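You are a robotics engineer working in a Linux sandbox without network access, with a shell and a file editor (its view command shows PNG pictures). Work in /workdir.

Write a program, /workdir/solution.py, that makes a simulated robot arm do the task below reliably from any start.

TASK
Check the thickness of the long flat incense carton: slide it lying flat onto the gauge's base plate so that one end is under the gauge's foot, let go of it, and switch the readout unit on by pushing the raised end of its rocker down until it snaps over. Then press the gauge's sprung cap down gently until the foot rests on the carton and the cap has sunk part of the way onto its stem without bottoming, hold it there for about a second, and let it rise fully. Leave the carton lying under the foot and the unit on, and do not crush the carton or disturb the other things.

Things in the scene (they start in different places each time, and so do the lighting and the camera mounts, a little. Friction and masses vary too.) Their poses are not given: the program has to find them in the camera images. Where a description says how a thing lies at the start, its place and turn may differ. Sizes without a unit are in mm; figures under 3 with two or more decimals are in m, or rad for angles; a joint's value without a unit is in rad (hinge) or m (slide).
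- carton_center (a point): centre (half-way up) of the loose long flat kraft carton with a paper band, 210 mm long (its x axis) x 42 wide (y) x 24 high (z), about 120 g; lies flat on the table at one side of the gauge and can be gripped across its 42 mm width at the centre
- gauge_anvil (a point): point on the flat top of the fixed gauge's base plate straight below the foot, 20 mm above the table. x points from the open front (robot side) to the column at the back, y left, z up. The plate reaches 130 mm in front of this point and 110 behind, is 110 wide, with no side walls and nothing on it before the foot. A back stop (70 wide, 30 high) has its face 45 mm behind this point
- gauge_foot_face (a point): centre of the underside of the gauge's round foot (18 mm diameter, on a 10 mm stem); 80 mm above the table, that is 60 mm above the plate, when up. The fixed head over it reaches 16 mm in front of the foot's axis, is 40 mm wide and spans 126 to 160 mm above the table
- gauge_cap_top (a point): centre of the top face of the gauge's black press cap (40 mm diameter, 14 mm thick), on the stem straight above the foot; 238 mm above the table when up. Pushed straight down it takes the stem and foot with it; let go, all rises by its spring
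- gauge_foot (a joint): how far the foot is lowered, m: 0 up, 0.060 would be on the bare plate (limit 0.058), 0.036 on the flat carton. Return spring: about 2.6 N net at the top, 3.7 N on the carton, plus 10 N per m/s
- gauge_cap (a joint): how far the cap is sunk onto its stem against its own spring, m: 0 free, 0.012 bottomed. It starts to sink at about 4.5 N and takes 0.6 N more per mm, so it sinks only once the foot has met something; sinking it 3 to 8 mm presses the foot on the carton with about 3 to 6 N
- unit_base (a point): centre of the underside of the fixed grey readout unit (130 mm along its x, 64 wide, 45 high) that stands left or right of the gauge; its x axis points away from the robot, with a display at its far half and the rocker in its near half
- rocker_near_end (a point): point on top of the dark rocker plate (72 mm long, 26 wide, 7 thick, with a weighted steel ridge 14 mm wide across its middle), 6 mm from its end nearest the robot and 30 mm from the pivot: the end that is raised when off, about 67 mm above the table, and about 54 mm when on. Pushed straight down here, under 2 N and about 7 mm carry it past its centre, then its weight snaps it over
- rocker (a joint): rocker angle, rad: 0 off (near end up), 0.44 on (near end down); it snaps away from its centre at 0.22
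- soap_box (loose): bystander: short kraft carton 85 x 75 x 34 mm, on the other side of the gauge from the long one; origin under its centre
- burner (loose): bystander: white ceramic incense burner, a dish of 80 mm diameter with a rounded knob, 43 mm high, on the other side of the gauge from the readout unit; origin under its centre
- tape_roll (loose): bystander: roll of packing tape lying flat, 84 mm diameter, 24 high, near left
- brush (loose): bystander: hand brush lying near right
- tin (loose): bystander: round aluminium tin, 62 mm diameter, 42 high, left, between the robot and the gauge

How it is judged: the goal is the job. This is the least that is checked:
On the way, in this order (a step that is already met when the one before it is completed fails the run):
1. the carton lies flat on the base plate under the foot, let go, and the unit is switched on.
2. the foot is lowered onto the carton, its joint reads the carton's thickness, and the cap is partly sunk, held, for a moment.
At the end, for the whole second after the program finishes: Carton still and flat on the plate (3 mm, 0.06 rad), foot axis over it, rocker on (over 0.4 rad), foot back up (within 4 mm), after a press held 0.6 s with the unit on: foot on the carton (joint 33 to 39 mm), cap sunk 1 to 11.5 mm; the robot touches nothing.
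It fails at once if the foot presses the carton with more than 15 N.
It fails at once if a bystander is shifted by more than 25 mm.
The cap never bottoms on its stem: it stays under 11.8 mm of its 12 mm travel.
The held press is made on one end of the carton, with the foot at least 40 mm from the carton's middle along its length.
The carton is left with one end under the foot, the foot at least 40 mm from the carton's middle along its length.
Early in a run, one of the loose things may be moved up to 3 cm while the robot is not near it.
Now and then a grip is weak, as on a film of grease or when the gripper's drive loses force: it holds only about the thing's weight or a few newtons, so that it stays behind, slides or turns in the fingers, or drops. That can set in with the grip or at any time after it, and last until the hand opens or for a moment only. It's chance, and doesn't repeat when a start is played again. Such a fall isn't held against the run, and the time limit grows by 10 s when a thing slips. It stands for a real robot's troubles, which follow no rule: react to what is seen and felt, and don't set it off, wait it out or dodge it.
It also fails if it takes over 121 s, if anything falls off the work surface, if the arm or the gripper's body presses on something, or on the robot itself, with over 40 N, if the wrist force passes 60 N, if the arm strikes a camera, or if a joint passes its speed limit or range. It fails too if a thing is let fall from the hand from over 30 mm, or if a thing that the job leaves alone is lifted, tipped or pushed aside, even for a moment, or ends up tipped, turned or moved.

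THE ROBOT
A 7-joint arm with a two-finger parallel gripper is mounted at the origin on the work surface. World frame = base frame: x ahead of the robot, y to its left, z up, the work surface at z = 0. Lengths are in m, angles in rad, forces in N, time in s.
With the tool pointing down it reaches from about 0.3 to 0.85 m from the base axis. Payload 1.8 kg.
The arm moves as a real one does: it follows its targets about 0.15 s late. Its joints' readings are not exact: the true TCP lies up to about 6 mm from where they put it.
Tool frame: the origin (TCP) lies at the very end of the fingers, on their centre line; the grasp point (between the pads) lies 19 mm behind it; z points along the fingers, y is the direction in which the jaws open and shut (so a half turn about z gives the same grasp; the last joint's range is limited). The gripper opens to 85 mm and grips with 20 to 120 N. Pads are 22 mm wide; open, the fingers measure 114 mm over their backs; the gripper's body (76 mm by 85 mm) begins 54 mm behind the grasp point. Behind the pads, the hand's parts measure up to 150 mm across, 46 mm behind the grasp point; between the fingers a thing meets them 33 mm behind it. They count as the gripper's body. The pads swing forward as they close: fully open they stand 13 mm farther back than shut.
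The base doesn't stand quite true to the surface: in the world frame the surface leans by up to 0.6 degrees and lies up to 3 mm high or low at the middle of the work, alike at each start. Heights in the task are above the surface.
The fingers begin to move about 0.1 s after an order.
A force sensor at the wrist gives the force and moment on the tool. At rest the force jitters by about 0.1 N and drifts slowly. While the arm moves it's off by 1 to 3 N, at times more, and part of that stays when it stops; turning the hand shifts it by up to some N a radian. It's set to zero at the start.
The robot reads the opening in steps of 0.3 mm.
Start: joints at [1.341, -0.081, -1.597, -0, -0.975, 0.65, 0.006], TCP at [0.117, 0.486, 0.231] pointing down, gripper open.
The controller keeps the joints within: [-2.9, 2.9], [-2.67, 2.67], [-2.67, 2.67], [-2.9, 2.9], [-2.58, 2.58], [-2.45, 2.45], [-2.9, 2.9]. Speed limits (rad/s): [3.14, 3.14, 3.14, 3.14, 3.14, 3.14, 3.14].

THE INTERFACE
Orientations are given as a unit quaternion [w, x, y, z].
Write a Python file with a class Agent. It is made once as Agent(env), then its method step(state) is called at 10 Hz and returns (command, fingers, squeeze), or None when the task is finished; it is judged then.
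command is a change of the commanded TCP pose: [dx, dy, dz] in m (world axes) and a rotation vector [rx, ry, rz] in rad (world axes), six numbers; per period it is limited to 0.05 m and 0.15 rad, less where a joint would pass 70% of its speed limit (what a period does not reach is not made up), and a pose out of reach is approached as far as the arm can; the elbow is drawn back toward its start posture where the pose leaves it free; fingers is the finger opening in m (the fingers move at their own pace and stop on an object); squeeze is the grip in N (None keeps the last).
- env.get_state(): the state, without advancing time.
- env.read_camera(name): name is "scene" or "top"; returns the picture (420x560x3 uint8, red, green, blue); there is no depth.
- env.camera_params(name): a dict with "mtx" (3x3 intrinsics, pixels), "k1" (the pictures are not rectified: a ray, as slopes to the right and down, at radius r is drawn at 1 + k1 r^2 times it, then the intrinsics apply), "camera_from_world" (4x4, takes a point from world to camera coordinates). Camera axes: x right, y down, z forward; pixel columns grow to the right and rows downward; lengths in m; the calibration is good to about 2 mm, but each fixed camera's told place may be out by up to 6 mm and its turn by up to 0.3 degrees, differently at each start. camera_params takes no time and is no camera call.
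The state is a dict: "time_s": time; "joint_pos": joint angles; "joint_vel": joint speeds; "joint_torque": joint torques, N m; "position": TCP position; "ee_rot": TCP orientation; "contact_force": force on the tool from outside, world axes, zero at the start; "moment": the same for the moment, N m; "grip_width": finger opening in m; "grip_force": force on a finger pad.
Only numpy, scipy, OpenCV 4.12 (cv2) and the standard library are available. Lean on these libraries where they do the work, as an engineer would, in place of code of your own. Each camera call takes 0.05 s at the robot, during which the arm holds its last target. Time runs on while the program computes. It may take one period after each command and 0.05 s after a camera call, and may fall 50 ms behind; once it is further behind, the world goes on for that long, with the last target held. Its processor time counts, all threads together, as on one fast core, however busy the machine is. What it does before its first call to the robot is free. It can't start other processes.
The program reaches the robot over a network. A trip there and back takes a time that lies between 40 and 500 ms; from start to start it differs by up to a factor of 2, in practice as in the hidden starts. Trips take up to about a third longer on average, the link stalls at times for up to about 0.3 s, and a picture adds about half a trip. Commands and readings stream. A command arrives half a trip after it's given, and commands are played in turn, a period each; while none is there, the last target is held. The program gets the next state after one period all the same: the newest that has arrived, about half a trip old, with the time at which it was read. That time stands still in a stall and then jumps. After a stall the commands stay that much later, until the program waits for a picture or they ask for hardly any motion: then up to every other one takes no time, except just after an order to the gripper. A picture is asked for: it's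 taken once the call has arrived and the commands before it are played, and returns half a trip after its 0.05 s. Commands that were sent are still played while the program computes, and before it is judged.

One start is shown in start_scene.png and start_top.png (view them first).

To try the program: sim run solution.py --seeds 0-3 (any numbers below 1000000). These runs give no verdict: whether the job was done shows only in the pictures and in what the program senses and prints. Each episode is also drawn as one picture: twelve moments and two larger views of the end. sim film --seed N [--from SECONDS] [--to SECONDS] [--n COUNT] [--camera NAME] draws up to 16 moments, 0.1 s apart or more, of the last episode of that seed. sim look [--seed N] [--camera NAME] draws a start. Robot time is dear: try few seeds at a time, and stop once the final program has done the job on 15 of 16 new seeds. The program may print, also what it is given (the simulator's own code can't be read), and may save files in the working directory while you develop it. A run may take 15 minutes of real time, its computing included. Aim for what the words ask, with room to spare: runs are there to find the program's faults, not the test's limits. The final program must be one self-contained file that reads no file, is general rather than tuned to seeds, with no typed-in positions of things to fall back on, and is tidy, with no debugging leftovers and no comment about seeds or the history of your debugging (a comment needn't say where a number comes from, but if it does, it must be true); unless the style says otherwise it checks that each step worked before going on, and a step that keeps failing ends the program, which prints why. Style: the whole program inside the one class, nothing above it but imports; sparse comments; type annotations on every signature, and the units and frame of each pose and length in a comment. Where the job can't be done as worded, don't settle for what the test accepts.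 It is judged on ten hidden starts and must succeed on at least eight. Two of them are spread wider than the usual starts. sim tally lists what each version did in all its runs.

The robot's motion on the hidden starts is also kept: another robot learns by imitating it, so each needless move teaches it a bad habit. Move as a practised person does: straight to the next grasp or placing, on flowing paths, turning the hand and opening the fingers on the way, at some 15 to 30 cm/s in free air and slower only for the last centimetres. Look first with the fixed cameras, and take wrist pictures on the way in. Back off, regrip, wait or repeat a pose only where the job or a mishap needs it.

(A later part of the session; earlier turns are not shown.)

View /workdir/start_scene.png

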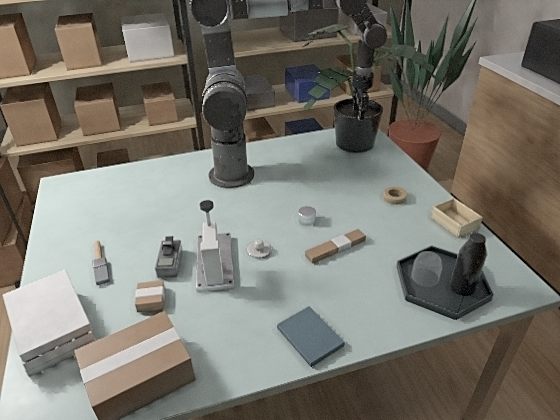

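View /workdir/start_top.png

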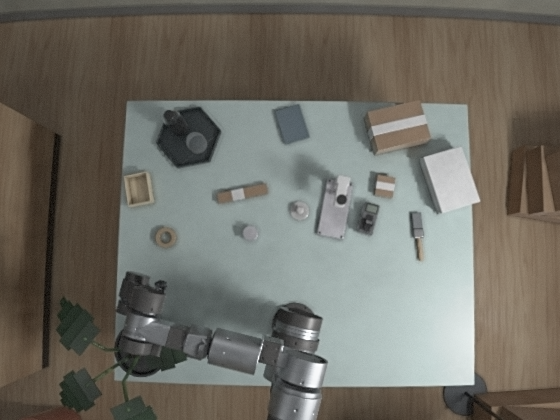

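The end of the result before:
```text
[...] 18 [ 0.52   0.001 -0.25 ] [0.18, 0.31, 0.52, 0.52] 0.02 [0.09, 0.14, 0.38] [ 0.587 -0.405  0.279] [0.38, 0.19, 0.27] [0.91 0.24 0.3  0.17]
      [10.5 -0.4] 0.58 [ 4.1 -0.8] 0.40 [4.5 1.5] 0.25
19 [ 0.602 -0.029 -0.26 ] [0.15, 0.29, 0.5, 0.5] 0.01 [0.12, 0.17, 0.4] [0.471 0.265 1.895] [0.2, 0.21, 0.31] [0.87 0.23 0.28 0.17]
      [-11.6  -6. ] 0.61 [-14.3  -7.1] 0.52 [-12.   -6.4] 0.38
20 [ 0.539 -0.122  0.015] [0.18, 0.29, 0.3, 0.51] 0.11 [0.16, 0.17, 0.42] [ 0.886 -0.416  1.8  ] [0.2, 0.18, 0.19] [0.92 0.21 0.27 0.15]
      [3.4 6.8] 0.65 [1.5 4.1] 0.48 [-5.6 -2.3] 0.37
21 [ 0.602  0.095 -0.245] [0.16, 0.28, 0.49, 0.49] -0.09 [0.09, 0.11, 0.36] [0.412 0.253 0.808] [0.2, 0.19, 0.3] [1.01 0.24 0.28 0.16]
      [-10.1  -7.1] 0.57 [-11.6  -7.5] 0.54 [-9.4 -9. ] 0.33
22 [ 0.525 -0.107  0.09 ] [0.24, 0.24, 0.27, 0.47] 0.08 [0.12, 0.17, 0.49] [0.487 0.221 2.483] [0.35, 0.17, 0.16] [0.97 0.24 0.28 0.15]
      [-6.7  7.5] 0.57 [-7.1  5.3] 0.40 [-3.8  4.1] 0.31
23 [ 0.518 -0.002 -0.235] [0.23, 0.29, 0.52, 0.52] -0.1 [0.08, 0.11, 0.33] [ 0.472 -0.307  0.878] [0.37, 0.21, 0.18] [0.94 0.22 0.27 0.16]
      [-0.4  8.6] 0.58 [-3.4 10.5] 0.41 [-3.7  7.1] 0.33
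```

```bash
cd /workdir; cat > dev/probe_base.py <<'E'
import numpy as np, pickle
from scipy.spatial.transform import Rotation as Rot
class Agent:
    def __init__(self, env):
        self.env=env; self.g=None; self.log=[]; self.pics=[]; self.w=.085; self.tag=''
    def step(self, s):
        self.s=s
        if self.g is None:
            self.p=s['position'].copy(); self.R=Rot.from_quat(s['ee_rot'],scalar_first=True); self.g=self.run()
        try: p,R=next(self.g)
        except StopIteration:
            pickle.dump((self.log,self.pics),open('/workdir/data/probe.pkl','wb')); return None
        c=np.r_[p-self.p,(R*self.R.inv()).as_rotvec()]; self.p,self.R=np.array(p),R
        self.log.append(dict(s,cmd=self.p.copy(),cq=R.as_quat(),tag=self.tag,w=self.w))
        return c,self.w,30.
    def down(self,yaw): return Rot.from_euler('z',yaw)*Rot.from_euler('x',np.pi)
    def move(self,p,R=None,v=.25):
        p0,R0=self.p,self.R; R=R0 if R is None else R; r=(R*R0.inv()).as_rotvec(); p=np.array(p)
        n=int(max(np.linalg.norm(p-p0)/v*15,np.linalg.norm(r)*15,5))
        for i in range(1,n+1):
            u=i/n;u=u*u*(3-2*u)
            yield p0+u*(p-p0),Rot.from_rotvec(u*r)*R0
    def hold(self,n):
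        for i in range(n): yield self.p,self.R
    def pic(self,names=('scene',)):
        for n in names:
            im=self.env.read_camera(n); self.pics.append((n,im,self.env.camera_params(n),self.env.get_state()))
    def touch(self,dz,thr,maxd):
        f0=self.s['contact_force'][2];z0=self.p[2]
        while self.s['contact_force'][2]-f0<thr and z0-self.p[2]<maxd:
            yield self.p-[0,0,dz],self.R
E
cp dev/probe_base.py probe.py; cat >> probe.py <<'E'
    def run(self):
        self.tag='idle'
        yield from self.hold(12)
        self.pic(('scene','top'))
        self.tag='m1'
        yield from self.move((.36,.15,.15),self.down(1.2))
        yield from self.move((.36,-.15,.08),self.down(1.57))
        yield from self.hold(8); self.pic(('scene','top'))
        self.tag='m2'
        yield from self.move((.36,-.15,.08),self.down(0.3))
        yield from self.hold(5); self.pic(('scene','top'))
        self.w=.064
        yield from self.hold(8); self.pic()
        self.w=0
        yield from self.hold(10); self.pic()
        self.tag='m3'
        yield from self.move((.36,-.15,.014))
        yield from self.hold(5)
        self.tag='touch'
        yield from self.touch(.0008,4,.03)
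        yield from self.hold(10)
        self.tag='up'
        yield from self.move((.36,-.15,.08),self.down(-.5))
        yield from self.hold(5); self.pic()
E
sim run probe.py --seeds 0; cp data/probe.pkl data/probe0.pkl; cat > dev/show.py <<'E'
import pickle,sys,numpy as np
from scipy.spatial.transform import Rotation as Rot
np.set_printoptions(precision=2,suppress=True,linewidth=200)
log,pics=pickle.load(open(sys.argv[1],'rb'))
for l in log:
    if len(sys.argv)>2 and l['tag'] not in sys.argv[2:]: continue
    e=(Rot.from_quat(l['ee_rot'],scalar_first=True)*Rot.from_quat(l['cq']).inv()).as_rotvec()
    print(l['tag'],f"{l['time_s']:.2f}",l['cmd']*1e3,(l['position']-l['cmd'])*1e3,e*57,l['contact_force'],f"{l['grip_width']*1e3:.1f} {l['grip_force']:.1f}",l['joint_pos'][[0,3,5,6]])
E
python dev/show.py data/probe0.pkl
```

```text
seed 0: ran (22.28 s)
  peaks (forces smoothed over 0.04 s; joint_speed as a share of its limit): {'wrist_N': 33.82, 'joint_speed': 0.35}
seed 0 drawn, picture: /workdir/pics/film_27_0.png
1 run
idle 0.00 [114.86 480.15 222.17] [0. 0. 0.] [0. 0. 0.] [0. 0. 0.] 85.4 0.0 [1.34 0.   0.65 0.01]
idle 0.00 [114.86 480.15 222.17] [0. 0. 0.] [0. 0. 0.] [0. 0. 0.] 85.4 0.0 [1.34 0.   0.65 0.01]
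idle 0.08 [114.86 480.15 222.17] [-0.15 -0.38 -0.53] [-0.07  0.02  0.  ] [-0.18 -0.53 -0.29] 85.4 0.0 [1.34 0.   0.65 0.01]
idle 0.18 [114.86 480.15 222.17] [-0.02  0.1   0.11] [ 0.02 -0.    0.  ] [-0.1   0.42  0.33] 85.4 0.0 [1.34 0.   0.65 0.01]
idle 0.28 [114.86 480.15 222.17] [-0.09 -0.3  -0.41] [-0.06  0.02  0.  ] [-0.1  -0.32 -0.46] 85.1 0.0 [1.34 0.   0.65 0.01]
idle 0.38 [114.86 480.15 222.17] [-0.05 -0.05 -0.08] [-0.01  0.    0.  ] [-0.33 -0.14  0.06] 85.1 0.0 [1.34 0.   0.65 0.01]
idle 0.48 [114.86 480.15 222.17] [-0.07 -0.08 -0.13] [-0.02  0.01  0.  ] [-0.06 -0.3  -0.31] 85.1 0.0 [1.34 0.   0.65 0.01]
idle 0.58 [114.86 480.15 222.17] [-0.06 -0.13 -0.18] [-0.02  0.01  0.  ] [-0.44  0.04 -0.51] 85.1 0.0 [1.34 0.   0.65 0.01]
idle 0.68 [114.86 480.15 222.17] [-0.04 -0.03 -0.07] [-0.01  0.    0.  ] [-0.32 -0.06  0.  ] 85.1 0.0 [1.34 0.   0.65 0.01]
idle 0.78 [114.86 480.15 222.17] [-0.08 -0.16 -0.23] [-0.03  0.01  0.  ] [-0.45  0.14 -0.31] 85.1 0.0 [1.34 0.   0.65 0.01]
idle 0.88 [114.86 480.15 222.17] [-0.04 -0.01 -0.04] [-0.  0.  0.] [-0.24  0.04 -0.06] 85.1 0.0 [1.34 0.   0.65 0.01]
idle 0.98 [114.86 480.15 222.17] [-0.07 -0.17 -0.23] [-0.03  0.01  0.  ] [-0.15 -0.06 -0.31] 85.1 0.0 [1.34 0.   0.65 0.01]
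m1 1.07 [116.01 478.61 221.83] [-1.19  1.51  0.27] [-0.01  0.01  0.04] [-0.24  0.11 -0.04] 85.1 0.0 [1.34 0.   0.65 0.01]
m1 1.98 [119.32 474.15 220.86] [-4.52  5.9   1.15] [-0.04  0.01  0.14] [ 0.07 -0.13 -0.29] 85.1 0.0 [1.34 0.   0.65 0.01]
m1 2.08 [124.6  467.03 219.3 ] [-9.8  13.05  2.75] [-0.06  0.02  0.31] [-0.02 -0.12 -0.02] 85.1 0.0 [1.34 0.   0.65 0.01]
m1 2.18 [131.68 457.5  217.22] [-16.88  22.55   4.8 ] [-0.09  0.03  0.53] [-0.12  0.24 -0.08] 85.1 0.0 [1.34 0.   0.65 0.01]
m1 2.28 [140.36 445.81 214.66] [-25.55  34.26   7.39] [-0.12  0.05  0.81] [-0.06  0.08 -0.28] 85.1 0.0 [1.34 0.   0.65 0.01]
m1 2.39 [150.44 432.23 211.69] [-33.64  48.14  13.23] [ 0.23 -0.02  1.16] [-0.5  -0.28 -0.9 ] 85.1 0.0 [1.34 0.   0.65 0.  ]
m1 2.48 [161.76 416.99 208.36] [-40.44  62.72  20.24] [ 0.89 -0.19  1.41] [-0.49  0.63  0.6 ] 85.1 0.0 [ 1.33  0.    0.64 -0.01]
m1 2.58 [174.1  400.36 204.73] [-47.13  70.97  22.83] [ 0.81 -0.17  1.59] [-0.28  0.23  0.06] 85.1 0.0 [ 1.31  0.    0.64 -0.02]
m1 2.68 [187.3  382.59 200.84] [-52.74  78.78  24.78] [ 0.81 -0.17  1.74] [-0.35  0.28 -0.4 ] 85.1 0.0 [ 1.29  0.    0.63 -0.03]
m1 2.78 [201.15 363.94 196.76] [-57.37  85.53  26.6 ] [ 0.82 -0.2   1.88] [ 0.54  0.38 -0.89] 85.1 0.0 [ 1.27  0.    0.62 -0.05]
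m1 2.88 [215.47 344.65 192.55] [-60.99  90.95  28.02] [ 0.81 -0.24  1.97] [ 0.09 -0.38  0.06] 85.1 0.0 [ 1.24  0.    0.6  -0.08]
m1 2.98 [230.08 324.97 188.25] [-64.79  96.23  29.31] [ 0.81 -0.25  2.1 ] [-0.23 -0.06  0.27] 85.1 0.0 [ 1.2   0.    0.59 -0.11]
m1 3.08 [244.78 305.18 183.92] [-67.23  99.8   30.23] [ 0.81 -0.28  2.19] [0.33 0.92 0.38] 85.1 0.0 [ 1.16  0.    0.58 -0.14]
m1 3.17 [259.39 285.5  179.62] [-69.74 103.33  31.15] [ 0.8  -0.3   2.27] [-0.26  0.07 -0.48] 85.1 0.0 [ 1.12  0.    0.57 -0.17]
m1 3.28 [273.71 266.21 175.4 ] [-68.95 102.52  31.12] [ 0.8  -0.35  2.25] [ 0.24 -0.07 -0.04] 85.1 0.0 [ 1.07  0.    0.55 -0.22]
m1 3.38 [287.56 247.56 171.32] [-68.32 101.88  31.11] [ 0.8  -0.4   2.24] [-0.1   0.01 -0.4 ] 85.1 0.0 [ 1.02  0.    0.54 -0.26]
m1 3.48 [300.76 229.79 167.44] [-66.74  99.92  30.78] [ 0.78 -0.45  2.19] [ 0.15  0.72 -0.16] 85.1 0.0 [ 0.96  0.    0.53 -0.31]
m1 3.58 [313.11 213.16 163.81] [-64.21  96.63  30.17] [ 0.76 -0.51  2.11] [ 0.2  -0.11  0.01] 85.1 0.0 [ 0.9   0.    0.52 -0.36]
m1 3.68 [324.42 197.92 160.48] [-60.74  91.99  29.26] [ 0.73 -0.57  2.  ] [ 0.3  -0.01  0.26] 85.1 0.0 [ 0.84  0.    0.51 -0.41]
m1 3.77 [334.51 184.34 157.51] [-58.76  89.22  28.74] [ 0.69 -0.61  1.94] [ 0.37 -0.28  0.32] 85.1 0.0 [ 0.79  0.    0.5  -0.46]
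m1 3.88 [343.18 172.65 154.95] [-51.11  78.71  26.56] [ 0.65 -0.67  1.69] [ 0.94 -0.24 -0.05] 85.1 0.0 [ 0.72  0.    0.49 -0.52]
m1 3.98 [350.26 163.12 152.87] [-46.72  71.72  25.  ] [ 0.62 -0.63  1.53] [ 0.3  -0.17  0.03] 85.1 0.0 [ 0.66  0.    0.49 -0.57]
m1 4.08 [355.54 156.   151.31] [-40.02  59.97  22.68] [ 0.56 -0.52  1.26] [ 0.55 -0.78 -0.13] 85.1 0.0 [ 0.61  0.    0.48 -0.62]
m1 4.18 [358.85 151.54 150.34] [-32.73  49.03  21.78] [ 0.62 -0.59  1.01] [ 0.43 -1.02  0.09] 85.1 0.0 [ 0.55  0.    0.48 -0.66]
m1 4.28 [360. 150. 150.] [-23.64  37.31  19.62] [ 0.7  -0.69  0.72] [ 0.55 -0.16 -0.05] 85.1 0.0 [ 0.51  0.    0.47 -0.7 ]
m1 4.38 [360.   147.33 149.38] [-15.42  28.3   17.57] [ 0.71 -0.67  0.25] [-0.07  0.13 -0.04] 85.1 0.0 [ 0.47  0.01  0.47 -0.74]
m1 4.47 [360.   139.71 147.6 ] [-9.39 27.07 16.98] [ 0.72 -0.63 -0.49] [ 0.8   0.06 -0.24] 85.1 0.0 [ 0.44  0.01  0.47 -0.76]
m1 4.58 [360.   127.78 144.81] [-4.19 32.38 16.45] [ 0.81 -0.5  -1.5 ] [ 0.88 -0.17 -0.08] 85.1 0.0 [ 0.42  0.01  0.47 -0.78]
m1 4.68 [360.   112.14 141.17] [-1.85 44.2  17.44] [ 0.82 -0.3  -2.67] [ 0.23 -0.71  0.32] 85.1 0.0 [ 0.41  0.01  0.47 -0.79]
m1 4.79 [360.    93.42 136.8 ] [-0.4  60.88 20.72] [ 0.87 -0.24 -3.88] [ 0.31 -0.15 -0.21] 85.1 0.0 [ 0.4   0.01  0.47 -0.8 ]
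m1 4.88 [360.    72.22 131.85] [ 1.74 79.44 25.99] [ 0.98 -0.37 -5.03] [0.51 0.18 0.42] 85.1 0.0 [ 0.39  0.01  0.46 -0.82]
m1 4.98 [360.    49.18 126.47] [ 4.35 95.53 30.58] [ 1.09 -0.56 -6.08] [0.89 0.37 0.52] 85.1 0.0 [ 0.37  0.01  0.46 -0.85]
m1 5.08 [360.    24.9  120.81] [  5.81 108.32  33.69] [ 1.16 -0.7  -6.94] [ 0.65  0.35 -0.27] 85.1 0.0 [ 0.34  0.01  0.45 -0.89]
m1 5.18 [360.   0. 115.] [  5.83 117.47  35.96] [ 1.15 -0.67 -7.59] [ 0.28 -0.51 -0.24] 85.1 0.0 [ 0.3   0.01  0.45 -0.95]
m1 5.28 [360.   -24.9  109.19] [  6.02 123.6   37.52] [ 1.15 -0.65 -8.04] [ 0.7  -0.05 -0.07] 85.1 0.0 [ 0.25  0.02  0.44 -1.02]
m1 5.38 [360.   -49.18 103.53] [  6.21 126.62  38.36] [ 1.13 -0.64 -8.28] [0.09 0.61 0.2 ] 85.1 0.0 [ 0.2   0.02  0.43 -1.1 ]
m1 5.47 [360.   -72.22  98.15] [  6.35 128.54  38.9 ] [ 1.12 -0.62 -8.44] [-0.19  0.26  0.35] 85.1 0.0 [ 0.14  0.02  0.42 -1.19]
m1 5.58 [360.   -93.42  93.2 ] [  5.93 123.36  37.74] [ 1.08 -0.53 -8.12] [-0.4   0.25  0.74] 85.1 0.0 [ 0.07  0.02  0.42 -1.29]
m1 5.68 [ 360.   -112.14   88.83] [  4.21 117.17  36.87] [ 1.06 -0.37 -7.72] [-0.11  0.7   0.77] 85.1 0.0 [ 0.    0.02  0.41 -1.39]
m1 5.78 [ 360.   -127.78   85.19] [  5.07 107.97  36.12] [ 1.04 -0.54 -7.1 ] [ 0.12 -0.77  0.86] 85.1 0.0 [-0.07  0.02  0.4  -1.49]
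m1 5.89 [ 360.   -139.71   82.4 ] [ 4.85 93.76 32.77] [ 1.02 -0.49 -6.14] [-0.71 -0.66  0.83] 85.1 0.0 [-0.14  0.02  0.4  -1.59]
m1 5.98 [ 360.   -147.33   80.62] [ 4.36 80.47 29.05] [ 1.   -0.42 -5.24] [-0.01  0.32  0.91] 85.1 0.0 [-0.2   0.02  0.4  -1.67]
m1 6.08 [ 360. -150.   80.] [ 1.68 62.78 22.34] [ 1.05 -0.1  -3.99] [-0.73  0.6  -0.16] 85.1 0.0 [-0.25  0.02  0.39 -1.75]
m1 6.18 [ 360. -150.   80.] [-0.11 44.94 16.56] [ 1.12  0.13 -2.73] [-1.39 -0.04  0.55] 85.1 0.0 [-0.3   0.02  0.39 -1.82]
m1 6.28 [ 360. -150.   80.] [ 0.25 29.56 13.12] [ 1.12  0.08 -1.68] [-1.78 -0.12  0.22] 85.1 0.0 [-0.34  0.02  0.39 -1.88]
m1 6.38 [ 360. -150.   80.] [ 0.04 18.84 10.49] [ 1.14  0.1  -0.95] [-0.78 -0.17 -0.16] 85.1 0.0 [-0.36  0.02  0.39 -1.92]
m1 6.48 [ 360. -150.   80.] [-0.07 10.86  8.56] [ 1.16  0.12 -0.41] [-1.62 -0.18  0.04] 85.1 0.0 [-0.38  0.02  0.39 -1.95]
m1 6.58 [ 360. -150.   80.] [0.71 7.55 8.46] [ 1.14  0.04 -0.15] [-1.23 -0.12  0.23] 85.1 0.0 [-0.39  0.02  0.39 -1.96]
m1 6.68 [ 360. -150.   80.] [1.44 6.64 8.91] [ 1.11 -0.03 -0.02] [-0.84  0.1   0.23] 85.1 0.0 [-0.39  0.02  0.39 -1.96]
m1 6.79 [ 360. -150.   80.] [1.77 6.44 9.13] [ 1.1  -0.06  0.03] [-1.15  0.32  0.15] 85.1 0.0 [-0.39  0.02  0.39 -1.96]
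m1 6.88 [ 360. -150.   80.] [1.84 6.37 9.15] [ 1.1  -0.06  0.04] [-1.33  0.36  0.12] 85.1 0.0 [-0.39  0.02  0.39 -1.96]
m2 6.97 [ 360. -150.   80.] [1.88 6.28 9.14] [ 1.1  -0.07  0.61] [-1.31  0.44  0.16] 85.1 0.0 [-0.39  0.02  0.39 -1.96]
m2 7.92 [ 360. -150.   80.] [2.16 5.93 9.12] [ 1.09 -0.12  2.24] [-1.27  0.61  0.13] 85.1 0.0 [-0.39  0.02  0.39 -1.96]
m2 8.02 [ 360. -150.   80.] [2.15 5.93 9.12] [ 1.08 -0.14  4.85] [-1.17  0.2   0.3 ] 85.1 0.0 [-0.39  0.02  0.39 -1.96]
m2 8.12 [ 360. -150.   80.] [2.16 5.93 9.12] [ 1.08 -0.18  8.27] [-1.26  0.4   0.17] 85.1 0.0 [-0.39  0.02  0.39 -1.96]
m2 8.22 [ 360. -150.   80.] [2.16 5.93 9.13] [ 1.07 -0.22 12.23] [-1.31  0.3   0.29] 85.1 0.0 [-0.39  0.02  0.39 -1.96]
m2 8.32 [ 360. -150.   80.] [2.16 5.93 9.12] [ 1.07 -0.25 15.87] [-1.15 -0.28  0.37] 85.1 0.0 [-0.39  0.02  0.39 -1.94]
m2 8.42 [ 360. -150.   80.] [2.43 5.8  9.13] [ 1.04 -0.33 19.33] [-1.    0.35  0.34] 85.1 0.0 [-0.39  0.02  0.39 -1.91]
m2 8.52 [ 360. -150.   80.] [2.59 5.53 9.11] [ 1.   -0.39 22.1 ] [-0.97  0.5   0.05] 85.1 0.0 [-0.39  0.02  0.39 -1.87]
m2 8.62 [ 360. -150.   80.] [2.88 5.26 9.13] [ 0.96 -0.46 24.28] [-0.5  -0.49  0.02] 85.1 0.0 [-0.39  0.02  0.39 -1.81]
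m2 8.72 [ 360. -150.   80.] [3.21 5.03 9.11] [ 0.91 -0.53 25.85] [-0.04 -0.02  0.66] 85.1 0.0 [-0.39  0.02  0.39 -1.73]
m2 8.82 [ 360. -150.   80.] [3.73 4.77 9.43] [ 0.84 -0.64 26.8 ] [-0.07  0.34 -0.54] 85.1 0.0 [-0.39  0.02  0.39 -1.65]
m2 8.91 [ 360. -150.   80.] [ 4.69  4.37 10.22] [ 0.71 -0.81 27.57] [ 0.49 -0.51  0.28] 85.1 0.0 [-0.39  0.02  0.38 -1.57]
m2 9.02 [ 360. -150.   80.] [ 5.55  4.   10.94] [ 0.58 -0.98 26.83] [ 1.06 -0.43  0.57] 85.1 0.0 [-0.39  0.02  0.38 -1.47]
m2 9.10 [ 360. -150.   80.] [ 5.5   4.03 10.89] [ 0.54 -1.05 26.84] [ 0.98 -0.43  0.08] 85.1 0.0 [-0.39  0.02  0.38 -1.38]
m2 9.22 [ 360. -150.   80.] [ 5.62  3.97 10.9 ] [ 0.48 -1.15 24.33] [ 1.54 -1.32 -0.09] 85.1 0.0 [-0.39  0.02  0.38 -1.27]
m2 9.31 [ 360. -150.   80.] [ 5.72  3.94 10.91] [ 0.44 -1.23 22.6 ] [ 2.06 -1.45 -0.07] 85.1 0.0 [-0.39  0.02  0.38 -1.18]
m2 9.42 [ 360. -150.   80.] [ 5.82  3.89 10.93] [ 0.41 -1.31 19.31] [ 2.41 -1.43  0.3 ] 85.1 0.0 [-0.39  0.02  0.38 -1.07]
m2 9.45 [ 360. -150.   80.] [ 5.85  3.88 10.94] [ 0.4  -1.34 19.23] [ 2.54 -1.39  0.34] 85.1 0.0 [-0.39  0.02  0.38 -1.04]
m2 9.61 [ 360. -150.   80.] [ 5.97  3.83 10.95] [ 0.41 -1.42 12.17] [ 3.42 -2.28  0.67] 85.1 0.0 [-0.39  0.02  0.37 -0.91]
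m2 9.72 [ 360. -150.   80.] [ 6.04  3.91 10.95] [ 0.4  -1.45  7.8 ] [ 2.69 -2.38 -0.13] 85.1 0.0 [-0.39  0.02  0.37 -0.83]
m2 9.82 [ 360. -150.   80.] [ 6.08  3.82 10.97] [ 0.38 -1.46  4.53] [ 3.34 -2.41 -0.04] 85.1 0.0 [-0.39  0.02  0.37 -0.77]
m2 9.91 [ 360. -150.   80.] [ 6.1   3.81 10.97] [ 0.36 -1.47  2.26] [ 3.04 -2.59  0.02] 85.1 0.0 [-0.39  0.02  0.37 -0.73]
m2 10.02 [ 360. -150.   80.] [ 5.99  3.67 10.89] [ 0.31 -1.47  0.62] [ 3.11 -2.85  0.13] 85.1 0.0 [-0.39  0.02  0.37 -0.7 ]
m2 10.12 [ 360. -150.   80.] [ 4.45  4.34 10.2 ] [ 0.3  -1.31  0.06] [ 3.65 -2.86  0.03] 85.1 0.0 [-0.39  0.01  0.37 -0.69]
m2 10.20 [ 360. -150.   80.] [3.41 5.02 9.71] [ 0.3  -1.21 -0.05] [ 3.3  -2.8   0.11] 85.1 0.0 [-0.39  0.01  0.37 -0.69]
m2 11.12 [ 360. -150.   80.] [1.98 6.01 9.12] [ 0.26 -1.07  0.01] [ 3.51 -2.92  0.15] 85.1 0.0 [-0.38  0.01  0.37 -0.69]
m2 11.21 [ 360. -150.   80.] [1.97 6.01 9.12] [ 0.26 -1.07  0.01] [ 3.46 -2.81  0.1 ] 85.1 0.0 [-0.38  0.01  0.37 -0.69]
m2 11.32 [ 360. -150.   80.] [1.96 6.01 9.11] [ 0.26 -1.07  0.01] [ 3.34 -2.77  0.18] 85.1 0.0 [-0.38  0.01  0.37 -0.69]
m2 11.43 [ 360. -150.   80.] [1.98 6.   9.13] [ 0.26 -1.07  0.01] [ 3.58 -2.91  0.22] 77.2 0.0 [-0.38  0.01  0.37 -0.69]
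m2 11.53 [ 360. -150.   80.] [1.96 6.01 9.11] [ 0.26 -1.07  0.01] [ 3.43 -2.95  0.09] 64.4 0.0 [-0.38  0.01  0.37 -0.69]
m2 11.62 [ 360. -150.   80.] [1.97 6.   9.12] [ 0.26 -1.07  0.01] [ 3.32 -2.85  0.05] 64.1 0.0 [-0.38  0.01  0.37 -0.69]
m2 11.72 [ 360. -150.   80.] [1.96 6.01 9.11] [ 0.26 -1.07  0.01] [ 3.36 -2.85  0.27] 64.1 0.0 [-0.38  0.01  0.37 -0.69]
m2 11.82 [ 360. -150.   80.] [1.96 6.01 9.12] [ 0.26 -1.07  0.01] [ 3.61 -2.82  0.44] 64.1 0.0 [-0.38  0.01  0.37 -0.69]
m2 12.35 [ 360. -150.   80.] [1.96 6.01 9.12] [ 0.26 -1.07  0.01] [ 3.6  -2.91  0.09] 64.1 0.0 [-0.38  0.01  0.37 -0.69]
m2 12.45 [ 360. -150.   80.] [1.96 6.01 9.11] [ 0.26 -1.07  0.01] [ 3.4  -2.91  0.24] 64.1 0.0 [-0.38  0.01  0.37 -0.69]
m2 12.55 [ 360. -150.   80.] [1.97 6.   9.12] [ 0.26 -1.07  0.01] [ 3.48 -2.89  0.28] 64.1 0.0 [-0.38  0.01  0.37 -0.69]
m2 12.65 [ 360. -150.   80.] [1.98 6.   9.12] [ 0.26 -1.07  0.01] [ 3.57 -2.82  0.21] 55.6 0.0 [-0.38  0.01  0.37 -0.69]
m2 12.75 [ 360. -150.   80.] [1.96 6.01 9.11] [ 0.26 -1.07  0.01] [ 3.3  -2.9   0.21] 40.7 0.0 [-0.38  0.01  0.37 -0.69]
m2 12.85 [ 360. -150.   80.] [1.97 6.01 9.12] [ 0.26 -1.07  0.01] [ 3.36 -2.85  0.11] 25.8 0.0 [-0.38  0.01  0.37 -0.69]
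m2 12.94 [ 360. -150.   80.] [1.96 6.01 9.11] [ 0.26 -1.07  0.01] [ 3.46 -2.82  0.1 ] 11.9 0.0 [-0.38  0.01  0.37 -0.69]
m2 13.05 [ 360. -150.   80.] [1.96 6.01 9.11] [ 0.26 -1.07  0.01] [ 3.45 -2.86  0.18] 0.0 0.0 [-0.38  0.01  0.37 -0.69]
m2 13.15 [ 360. -150.   80.] [1.97 6.01 9.12] [ 0.26 -1.07  0.01] [ 3.64 -2.9   0.17] 0.0 0.0 [-0.38  0.01  0.37 -0.69]
m3 13.25 [ 360.   -150.     73.14] [ 1.96  6.01 15.98] [ 0.26 -1.07  0.01] [ 3.47 -2.86  0.29] 0.0 0.0 [-0.38  0.01  0.37 -0.69]
m3 13.75 [ 360.   -150.     56.77] [ 1.96  6.01 32.34] [ 0.26 -1.07  0.01] [ 3.22 -2.84  0.25] 0.0 0.0 [-0.38  0.01  0.37 -0.69]
m3 13.86 [ 360.   -150.     37.23] [ 1.96  6.01 51.88] [ 0.26 -1.07  0.01] [ 3.3  -3.    0.09] 0.0 0.0 [-0.38  0.01  0.37 -0.69]
m3 13.95 [ 360.   -150.     20.86] [ 1.97  6.01 68.25] [ 0.26 -1.07  0.01] [ 3.32 -2.72  0.22] 0.0 0.0 [-0.38  0.01  0.37 -0.69]
m3 14.04 [ 360. -150.   14.] [ 2.11  5.93 74.28] [ 0.22 -1.15  0.01] [ 3.69 -2.68  0.66] 0.0 0.0 [-0.38  0.01  0.37 -0.69]
m3 14.16 [ 360. -150.   14.] [ 2.86  5.59 66.23] [ 0.15 -1.3  -0.  ] [ 3.74 -2.51  1.4 ] 0.0 0.0 [-0.38  0.01  0.36 -0.69]
m3 14.26 [ 360. -150.   14.] [ 2.66  5.64 49.35] [ 0.19 -1.22 -0.03] [ 3.62 -3.2  -0.01] 0.0 0.0 [-0.38  0.01  0.34 -0.69]
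m3 14.36 [ 360. -150.   14.] [ 0.7   6.37 29.91] [ 0.31 -0.91 -0.06] [ 3.15 -2.97 -0.37] 0.0 0.0 [-0.38  0.01  0.32 -0.69]
m3 14.46 [ 360. -150.   14.] [-0.55  6.79 15.53] [ 0.37 -0.73 -0.05] [ 3.1  -2.88 -0.84] 0.0 0.0 [-0.38  0.01  0.3  -0.69]
m3 14.56 [ 360. -150.   14.] [0.02 6.5  9.89] [ 0.34 -0.8  -0.03] [ 3.14 -3.   -0.23] 0.0 0.0 [-0.38  0.01  0.29 -0.69]
touch 14.66 [ 360.  -150.    13.2] [ 2.    5.67 10.6 ] [ 0.23 -1.06 -0.01] [ 3.21 -3.02  0.15] 0.0 0.0 [-0.38  0.01  0.29 -0.69]
touch 14.76 [ 360.  -150.    12.4] [ 2.23  5.6  11.3 ] [ 0.21 -1.09 -0.  ] [ 3.3  -2.83 -0.02] 0.0 0.0 [-0.38  0.01  0.29 -0.69]
touch 14.86 [ 360.  -150.    11.6] [ 2.43  5.52 12.22] [ 0.2  -1.12  0.01] [ 3.3  -2.92  0.17] 0.0 0.0 [-0.38  0.01  0.29 -0.69]
touch 14.96 [ 360.  -150.    10.8] [ 2.22  5.62 12.89] [ 0.21 -1.09  0.01] [ 3.21 -2.57  0.13] 0.0 0.0 [-0.38  0.01  0.29 -0.69]
touch 15.05 [ 360. -150.   10.] [ 2.4   5.56 13.38] [ 0.2  -1.13  0.01] [ 3.42 -2.94  0.44] 0.0 0.0 [-0.38  0.01  0.29 -0.69]
touch 15.16 [ 360.  -150.     9.2] [ 2.05  5.68 13.15] [ 0.22 -1.08  0.01] [ 3.13 -2.67  0.06] 0.0 0.0 [-0.38  0.01  0.29 -0.69]
touch 15.26 [ 360.  -150.     8.4] [ 1.88  5.73 13.02] [ 0.23 -1.06  0.02] [ 3.18 -2.9   0.23] 0.0 0.0 [-0.38  0.01  0.29 -0.69]
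touch 15.36 [ 360.  -150.     7.6] [ 1.88  5.72 13.  ] [ 0.23 -1.06  0.02] [ 3.42 -3.06  0.13] 0.0 0.0 [-0.38  0.01  0.29 -0.69]
touch 15.46 [ 360.  -150.     6.8] [ 1.86  5.73 13.  ] [ 0.23 -1.05  0.02] [ 3.5  -2.72  0.46] 0.0 0.0 [-0.38  0.01  0.29 -0.69]
touch 15.56 [ 360. -150.    6.] [ 1.86  5.73 13.  ] [ 0.23 -1.05  0.02] [ 3.2  -3.22  0.29] 0.0 0.0 [-0.38  0.01  0.29 -0.69]
touch 15.66 [ 360.  -150.     5.2] [ 1.85  5.73 13.04] [ 0.23 -1.05  0.02] [ 3.63 -2.95 -0.08] 0.0 0.0 [-0.38  0.01  0.29 -0.69]
touch 15.76 [ 360.  -150.     4.4] [ 1.87  5.72 13.07] [ 0.23 -1.05  0.02] [ 3.77 -2.81  0.35] 0.0 0.0 [-0.38  0.01  0.29 -0.69]
touch 15.85 [ 360.  -150.     3.6] [ 1.86  5.72 13.14] [ 0.23 -1.05  0.02] [ 3.37 -2.7   0.35] 0.0 0.0 [-0.38  0.01  0.28 -0.69]
touch 15.96 [ 360.  -150.     2.8] [ 1.85  5.72 13.08] [ 0.23 -1.05  0.02] [ 3.35 -2.75  0.16] 0.0 0.0 [-0.38  0.01  0.28 -0.69]
touch 16.06 [ 360. -150.    2.] [ 1.85  5.71 13.07] [ 0.22 -1.05  0.02] [ 3.62 -2.89  0.17] 0.0 0.0 [-0.38  0.01  0.28 -0.69]
touch 16.16 [ 360.  -150.     1.2] [ 1.85  5.7  13.08] [ 0.22 -1.05  0.02] [ 3.38 -2.62  0.14] 0.0 0.0 [-0.38  0.01  0.28 -0.69]
touch 16.26 [ 360.  -150.     0.4] [ 1.84  5.7  13.07] [ 0.22 -1.05  0.02] [ 3.46 -2.73  0.2 ] 0.0 0.0 [-0.38  0.01  0.28 -0.69]
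touch 16.36 [ 360.  -150.    -0.4] [ 1.9   5.81 13.08] [ 0.24 -1.06  0.01] [ 3.48 -2.81  0.3 ] 0.0 0.0 [-0.38  0.01  0.28 -0.69]
touch 16.40 [ 360.  -150.    -1.2] [ 1.95  5.94 13.54] [ 0.25 -1.06  0.01] [ 3.06 -2.91  0.2 ] 0.0 0.0 [-0.38  0.01  0.28 -0.69]
touch 16.56 [ 360. -150.   -2.] [ 1.94  5.94 13.07] [ 0.25 -1.06  0.01] [ 3.26 -2.93  0.13] 0.0 0.0 [-0.38  0.01  0.28 -0.69]
touch 16.64 [ 360.  -150.    -2.8] [ 1.94  5.94 13.2 ] [ 0.25 -1.06  0.01] [ 3.32 -2.64  0.34] 0.0 0.0 [-0.38  0.01  0.28 -0.69]
touch 16.75 [ 360.  -150.    -3.6] [ 1.94  5.94 13.13] [ 0.25 -1.06  0.01] [ 3.17 -2.58  0.24] 0.0 0.0 [-0.38  0.01  0.28 -0.69]
touch 16.86 [ 360.  -150.    -4.4] [ 1.93  5.93 13.07] [ 0.25 -1.06  0.01] [ 3.45 -2.89  0.34] 0.0 0.0 [-0.38  0.01  0.28 -0.69]
touch 16.96 [ 360.  -150.    -5.2] [ 1.93  5.92 13.07] [ 0.25 -1.06  0.01] [ 3.32 -2.94  0.17] 0.0 0.0 [-0.38  0.01  0.27 -0.69]
touch 17.05 [ 360. -150.   -6.] [ 1.93  5.91 13.14] [ 0.25 -1.06  0.01] [ 3.48 -3.06  0.33] 0.0 0.0 [-0.38  0.01  0.27 -0.69]
touch 17.16 [ 360.  -150.    -6.8] [ 1.98  6.03 13.07] [ 0.27 -1.07 -0.  ] [ 3.26 -2.71  0.48] 0.0 0.0 [-0.38  0.01  0.27 -0.69]
touch 17.25 [ 360.  -150.    -7.6] [ 1.98  6.08 13.13] [ 0.27 -1.07 -0.  ] [ 2.97 -2.79  0.25] 0.0 0.0 [-0.38  0.01  0.27 -0.69]
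touch 17.36 [ 360.  -150.    -8.4] [ 2.    6.08 13.07] [ 0.27 -1.07 -0.  ] [ 3.18 -3.08  0.19] 0.0 0.0 [-0.38  0.01  0.27 -0.69]
touch 17.45 [ 360.  -150.    -9.2] [ 1.99  6.09 13.13] [ 0.27 -1.07 -0.  ] [ 3.24 -2.9   0.31] 0.0 0.0 [-0.38  0.01  0.27 -0.69]
touch 17.56 [ 360. -150.  -10.] [ 2.    6.08 13.07] [ 0.27 -1.07 -0.  ] [ 3.15 -3.   -0.06] 0.0 0.0 [-0.38  0.01  0.27 -0.69]
touch 17.65 [ 360.  -150.   -10.8] [ 1.99  6.07 13.13] [ 0.27 -1.07 -0.  ] [ 3.27 -2.97 -0.17] 0.0 0.0 [-0.38  0.01  0.27 -0.69]
touch 17.76 [ 360.  -150.   -11.6] [ 2.02  6.04 13.36] [ 0.28 -1.06 -0.  ] [ 2.49 -2.39  2.19] -0.0 0.8 [-0.38  0.01  0.27 -0.69]
touch 17.86 [ 360.  -150.   -11.6] [ 2.02  6.02 13.27] [ 0.29 -1.01 -0.  ] [ 1.6  -1.73  7.04] -0.0 3.3 [-0.38  0.01  0.27 -0.69]
touch 17.96 [ 360.  -150.   -11.6] [ 2.03  6.   13.2 ] [ 0.3  -0.98 -0.  ] [ 0.37 -1.65 18.22] -0.0 9.3 [-0.38  0.01  0.27 -0.69]
touch 18.06 [ 360.  -150.   -11.6] [ 2.04  5.99 13.17] [ 0.32 -0.94 -0.  ] [-0.73 -1.09 23.46] -0.0 11.9 [-0.38  0.01  0.27 -0.69]
touch 18.16 [ 360.  -150.   -11.6] [ 2.05  5.98 13.14] [ 0.33 -0.9  -0.  ] [-1.94 -0.44 29.41] -0.0 14.7 [-0.38  0.01  0.27 -0.69]
touch 18.26 [ 360.  -150.   -11.6] [ 2.05  5.97 13.13] [ 0.34 -0.87 -0.  ] [-2.58 -0.08 32.48] -0.0 16.1 [-0.38  0.01  0.27 -0.69]
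touch 18.37 [ 360.  -150.   -11.6] [ 2.05  5.97 13.13] [ 0.34 -0.86  0.  ] [-2.91 -0.04 33.38] -0.0 16.6 [-0.38  0.01  0.27 -0.69]
touch 18.46 [ 360.  -150.   -11.6] [ 2.05  5.97 13.13] [ 0.34 -0.86  0.  ] [-2.91  0.08 33.34] -0.0 16.6 [-0.38  0.01  0.27 -0.69]
touch 18.54 [ 360.  -150.   -11.6] [ 2.06  5.97 13.13] [ 0.34 -0.86 -0.  ] [-2.8   0.06 33.29] -0.0 16.6 [-0.38  0.01  0.27 -0.69]
touch 18.66 [ 360.  -150.   -11.6] [ 2.06  5.97 13.13] [ 0.34 -0.86  0.  ] [-2.71  0.06 33.03] -0.0 16.6 [-0.38  0.01  0.27 -0.69]
touch 18.76 [ 360.  -150.   -11.6] [ 2.06  5.97 13.13] [ 0.34 -0.86  0.  ] [-2.94  0.16 33.33] -0.0 16.6 [-0.38  0.01  0.27 -0.69]
up 18.85 [ 360.   -150.     -9.47] [ 2.05  5.97 10.99] [ 0.34 -0.87  1.06] [-2.82 -0.05 33.46] -0.0 16.6 [-0.38  0.01  0.27 -0.69]
up 18.96 [ 360.   -150.     -3.62] [2.05 5.97 5.14] [ 0.31 -0.88  3.97] [-2.94 -0.02 33.46] -0.0 16.6 [-0.38  0.01  0.27 -0.69]
up 19.05 [ 360.   -150.      5.12] [ 2.05  5.97 -3.6 ] [ 0.28 -0.89  8.33] [-2.68 -0.02 33.39] -0.0 16.6 [-0.38  0.01  0.27 -0.69]
up 19.16 [ 360.   -150.     15.93] [  2.05   5.97 -14.4 ] [ 0.24 -0.9  13.7 ] [-2.93  0.08 33.38] -0.0 16.6 [-0.38  0.01  0.27 -0.69]
up 19.26 [ 360.   -150.     27.97] [  2.06   5.97 -26.45] [ 0.19 -0.91 19.44] [-3.1   0.1  33.25] -0.0 16.6 [-0.38  0.01  0.27 -0.68]
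up 19.35 [ 360.   -150.     40.43] [  2.14   5.93 -38.87] [ 0.12 -0.97 24.32] [-2.07 -0.52 25.53] -0.0 12.9 [-0.38  0.01  0.27 -0.66]
up 19.46 [ 360.   -150.     52.47] [  1.81   6.43 -49.7 ] [-0.01 -1.17 27.08] [ 3.21 -2.85 -0.97] -0.0 0.0 [-0.38  0.01  0.27 -0.6 ]
up 19.56 [ 360.   -150.     63.28] [  0.11   7.72 -53.81] [ 0.07 -1.04 28.19] [ 3.89 -3.85 -0.39] 0.0 0.0 [-0.38  0.01  0.28 -0.53]
up 19.66 [ 360.   -150.     72.02] [ -0.63   8.85 -52.77] [ 0.14 -0.97 27.29] [ 3.12 -3.22 -0.18] 0.0 0.0 [-0.38  0.01  0.29 -0.43]
up 19.76 [ 360.   -150.     77.87] [  0.31   8.52 -46.53] [ 0.   -1.02 24.4 ] [ 3.35 -4.66  0.02] 0.0 0.0 [-0.38  0.01  0.3  -0.33]
up 19.85 [ 360. -150.   80.] [  0.53   8.49 -37.46] [-0.06 -0.99 19.98] [ 3.14 -5.3  -0.6 ] 0.0 0.0 [-0.38  0.01  0.31 -0.23]
up 19.96 [ 360. -150.   80.] [  0.86   8.4  -24.66] [-0.13 -0.97 13.71] [ 3.58 -5.61  0.71] 0.0 0.0 [-0.37  0.01  0.33 -0.12]
up 20.05 [ 360. -150.   80.] [  1.11   8.33 -14.93] [-0.18 -0.96  8.97] [ 3.24 -6.19 -0.41] 0.0 0.0 [-0.37  0.    0.34 -0.03]
up 20.16 [ 360. -150.   80.] [ 1.37  8.24 -5.65] [-0.23 -0.95  4.48] [ 3.5  -6.63  0.4 ] 0.0 0.0 [-0.37  0.    0.35  0.05]
up 20.26 [ 360. -150.   80.] [ 1.58  8.17 -0.07] [-0.26 -0.95  1.83] [ 3.5  -6.25  0.57] 0.0 0.0 [-0.37  0.    0.36  0.1 ]
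up 20.36 [ 360. -150.   80.] [0.82 8.09 2.59] [-0.28 -0.83  0.58] [ 2.8  -6.21 -0.16] 0.0 0.0 [-0.37  0.    0.36  0.12]
```

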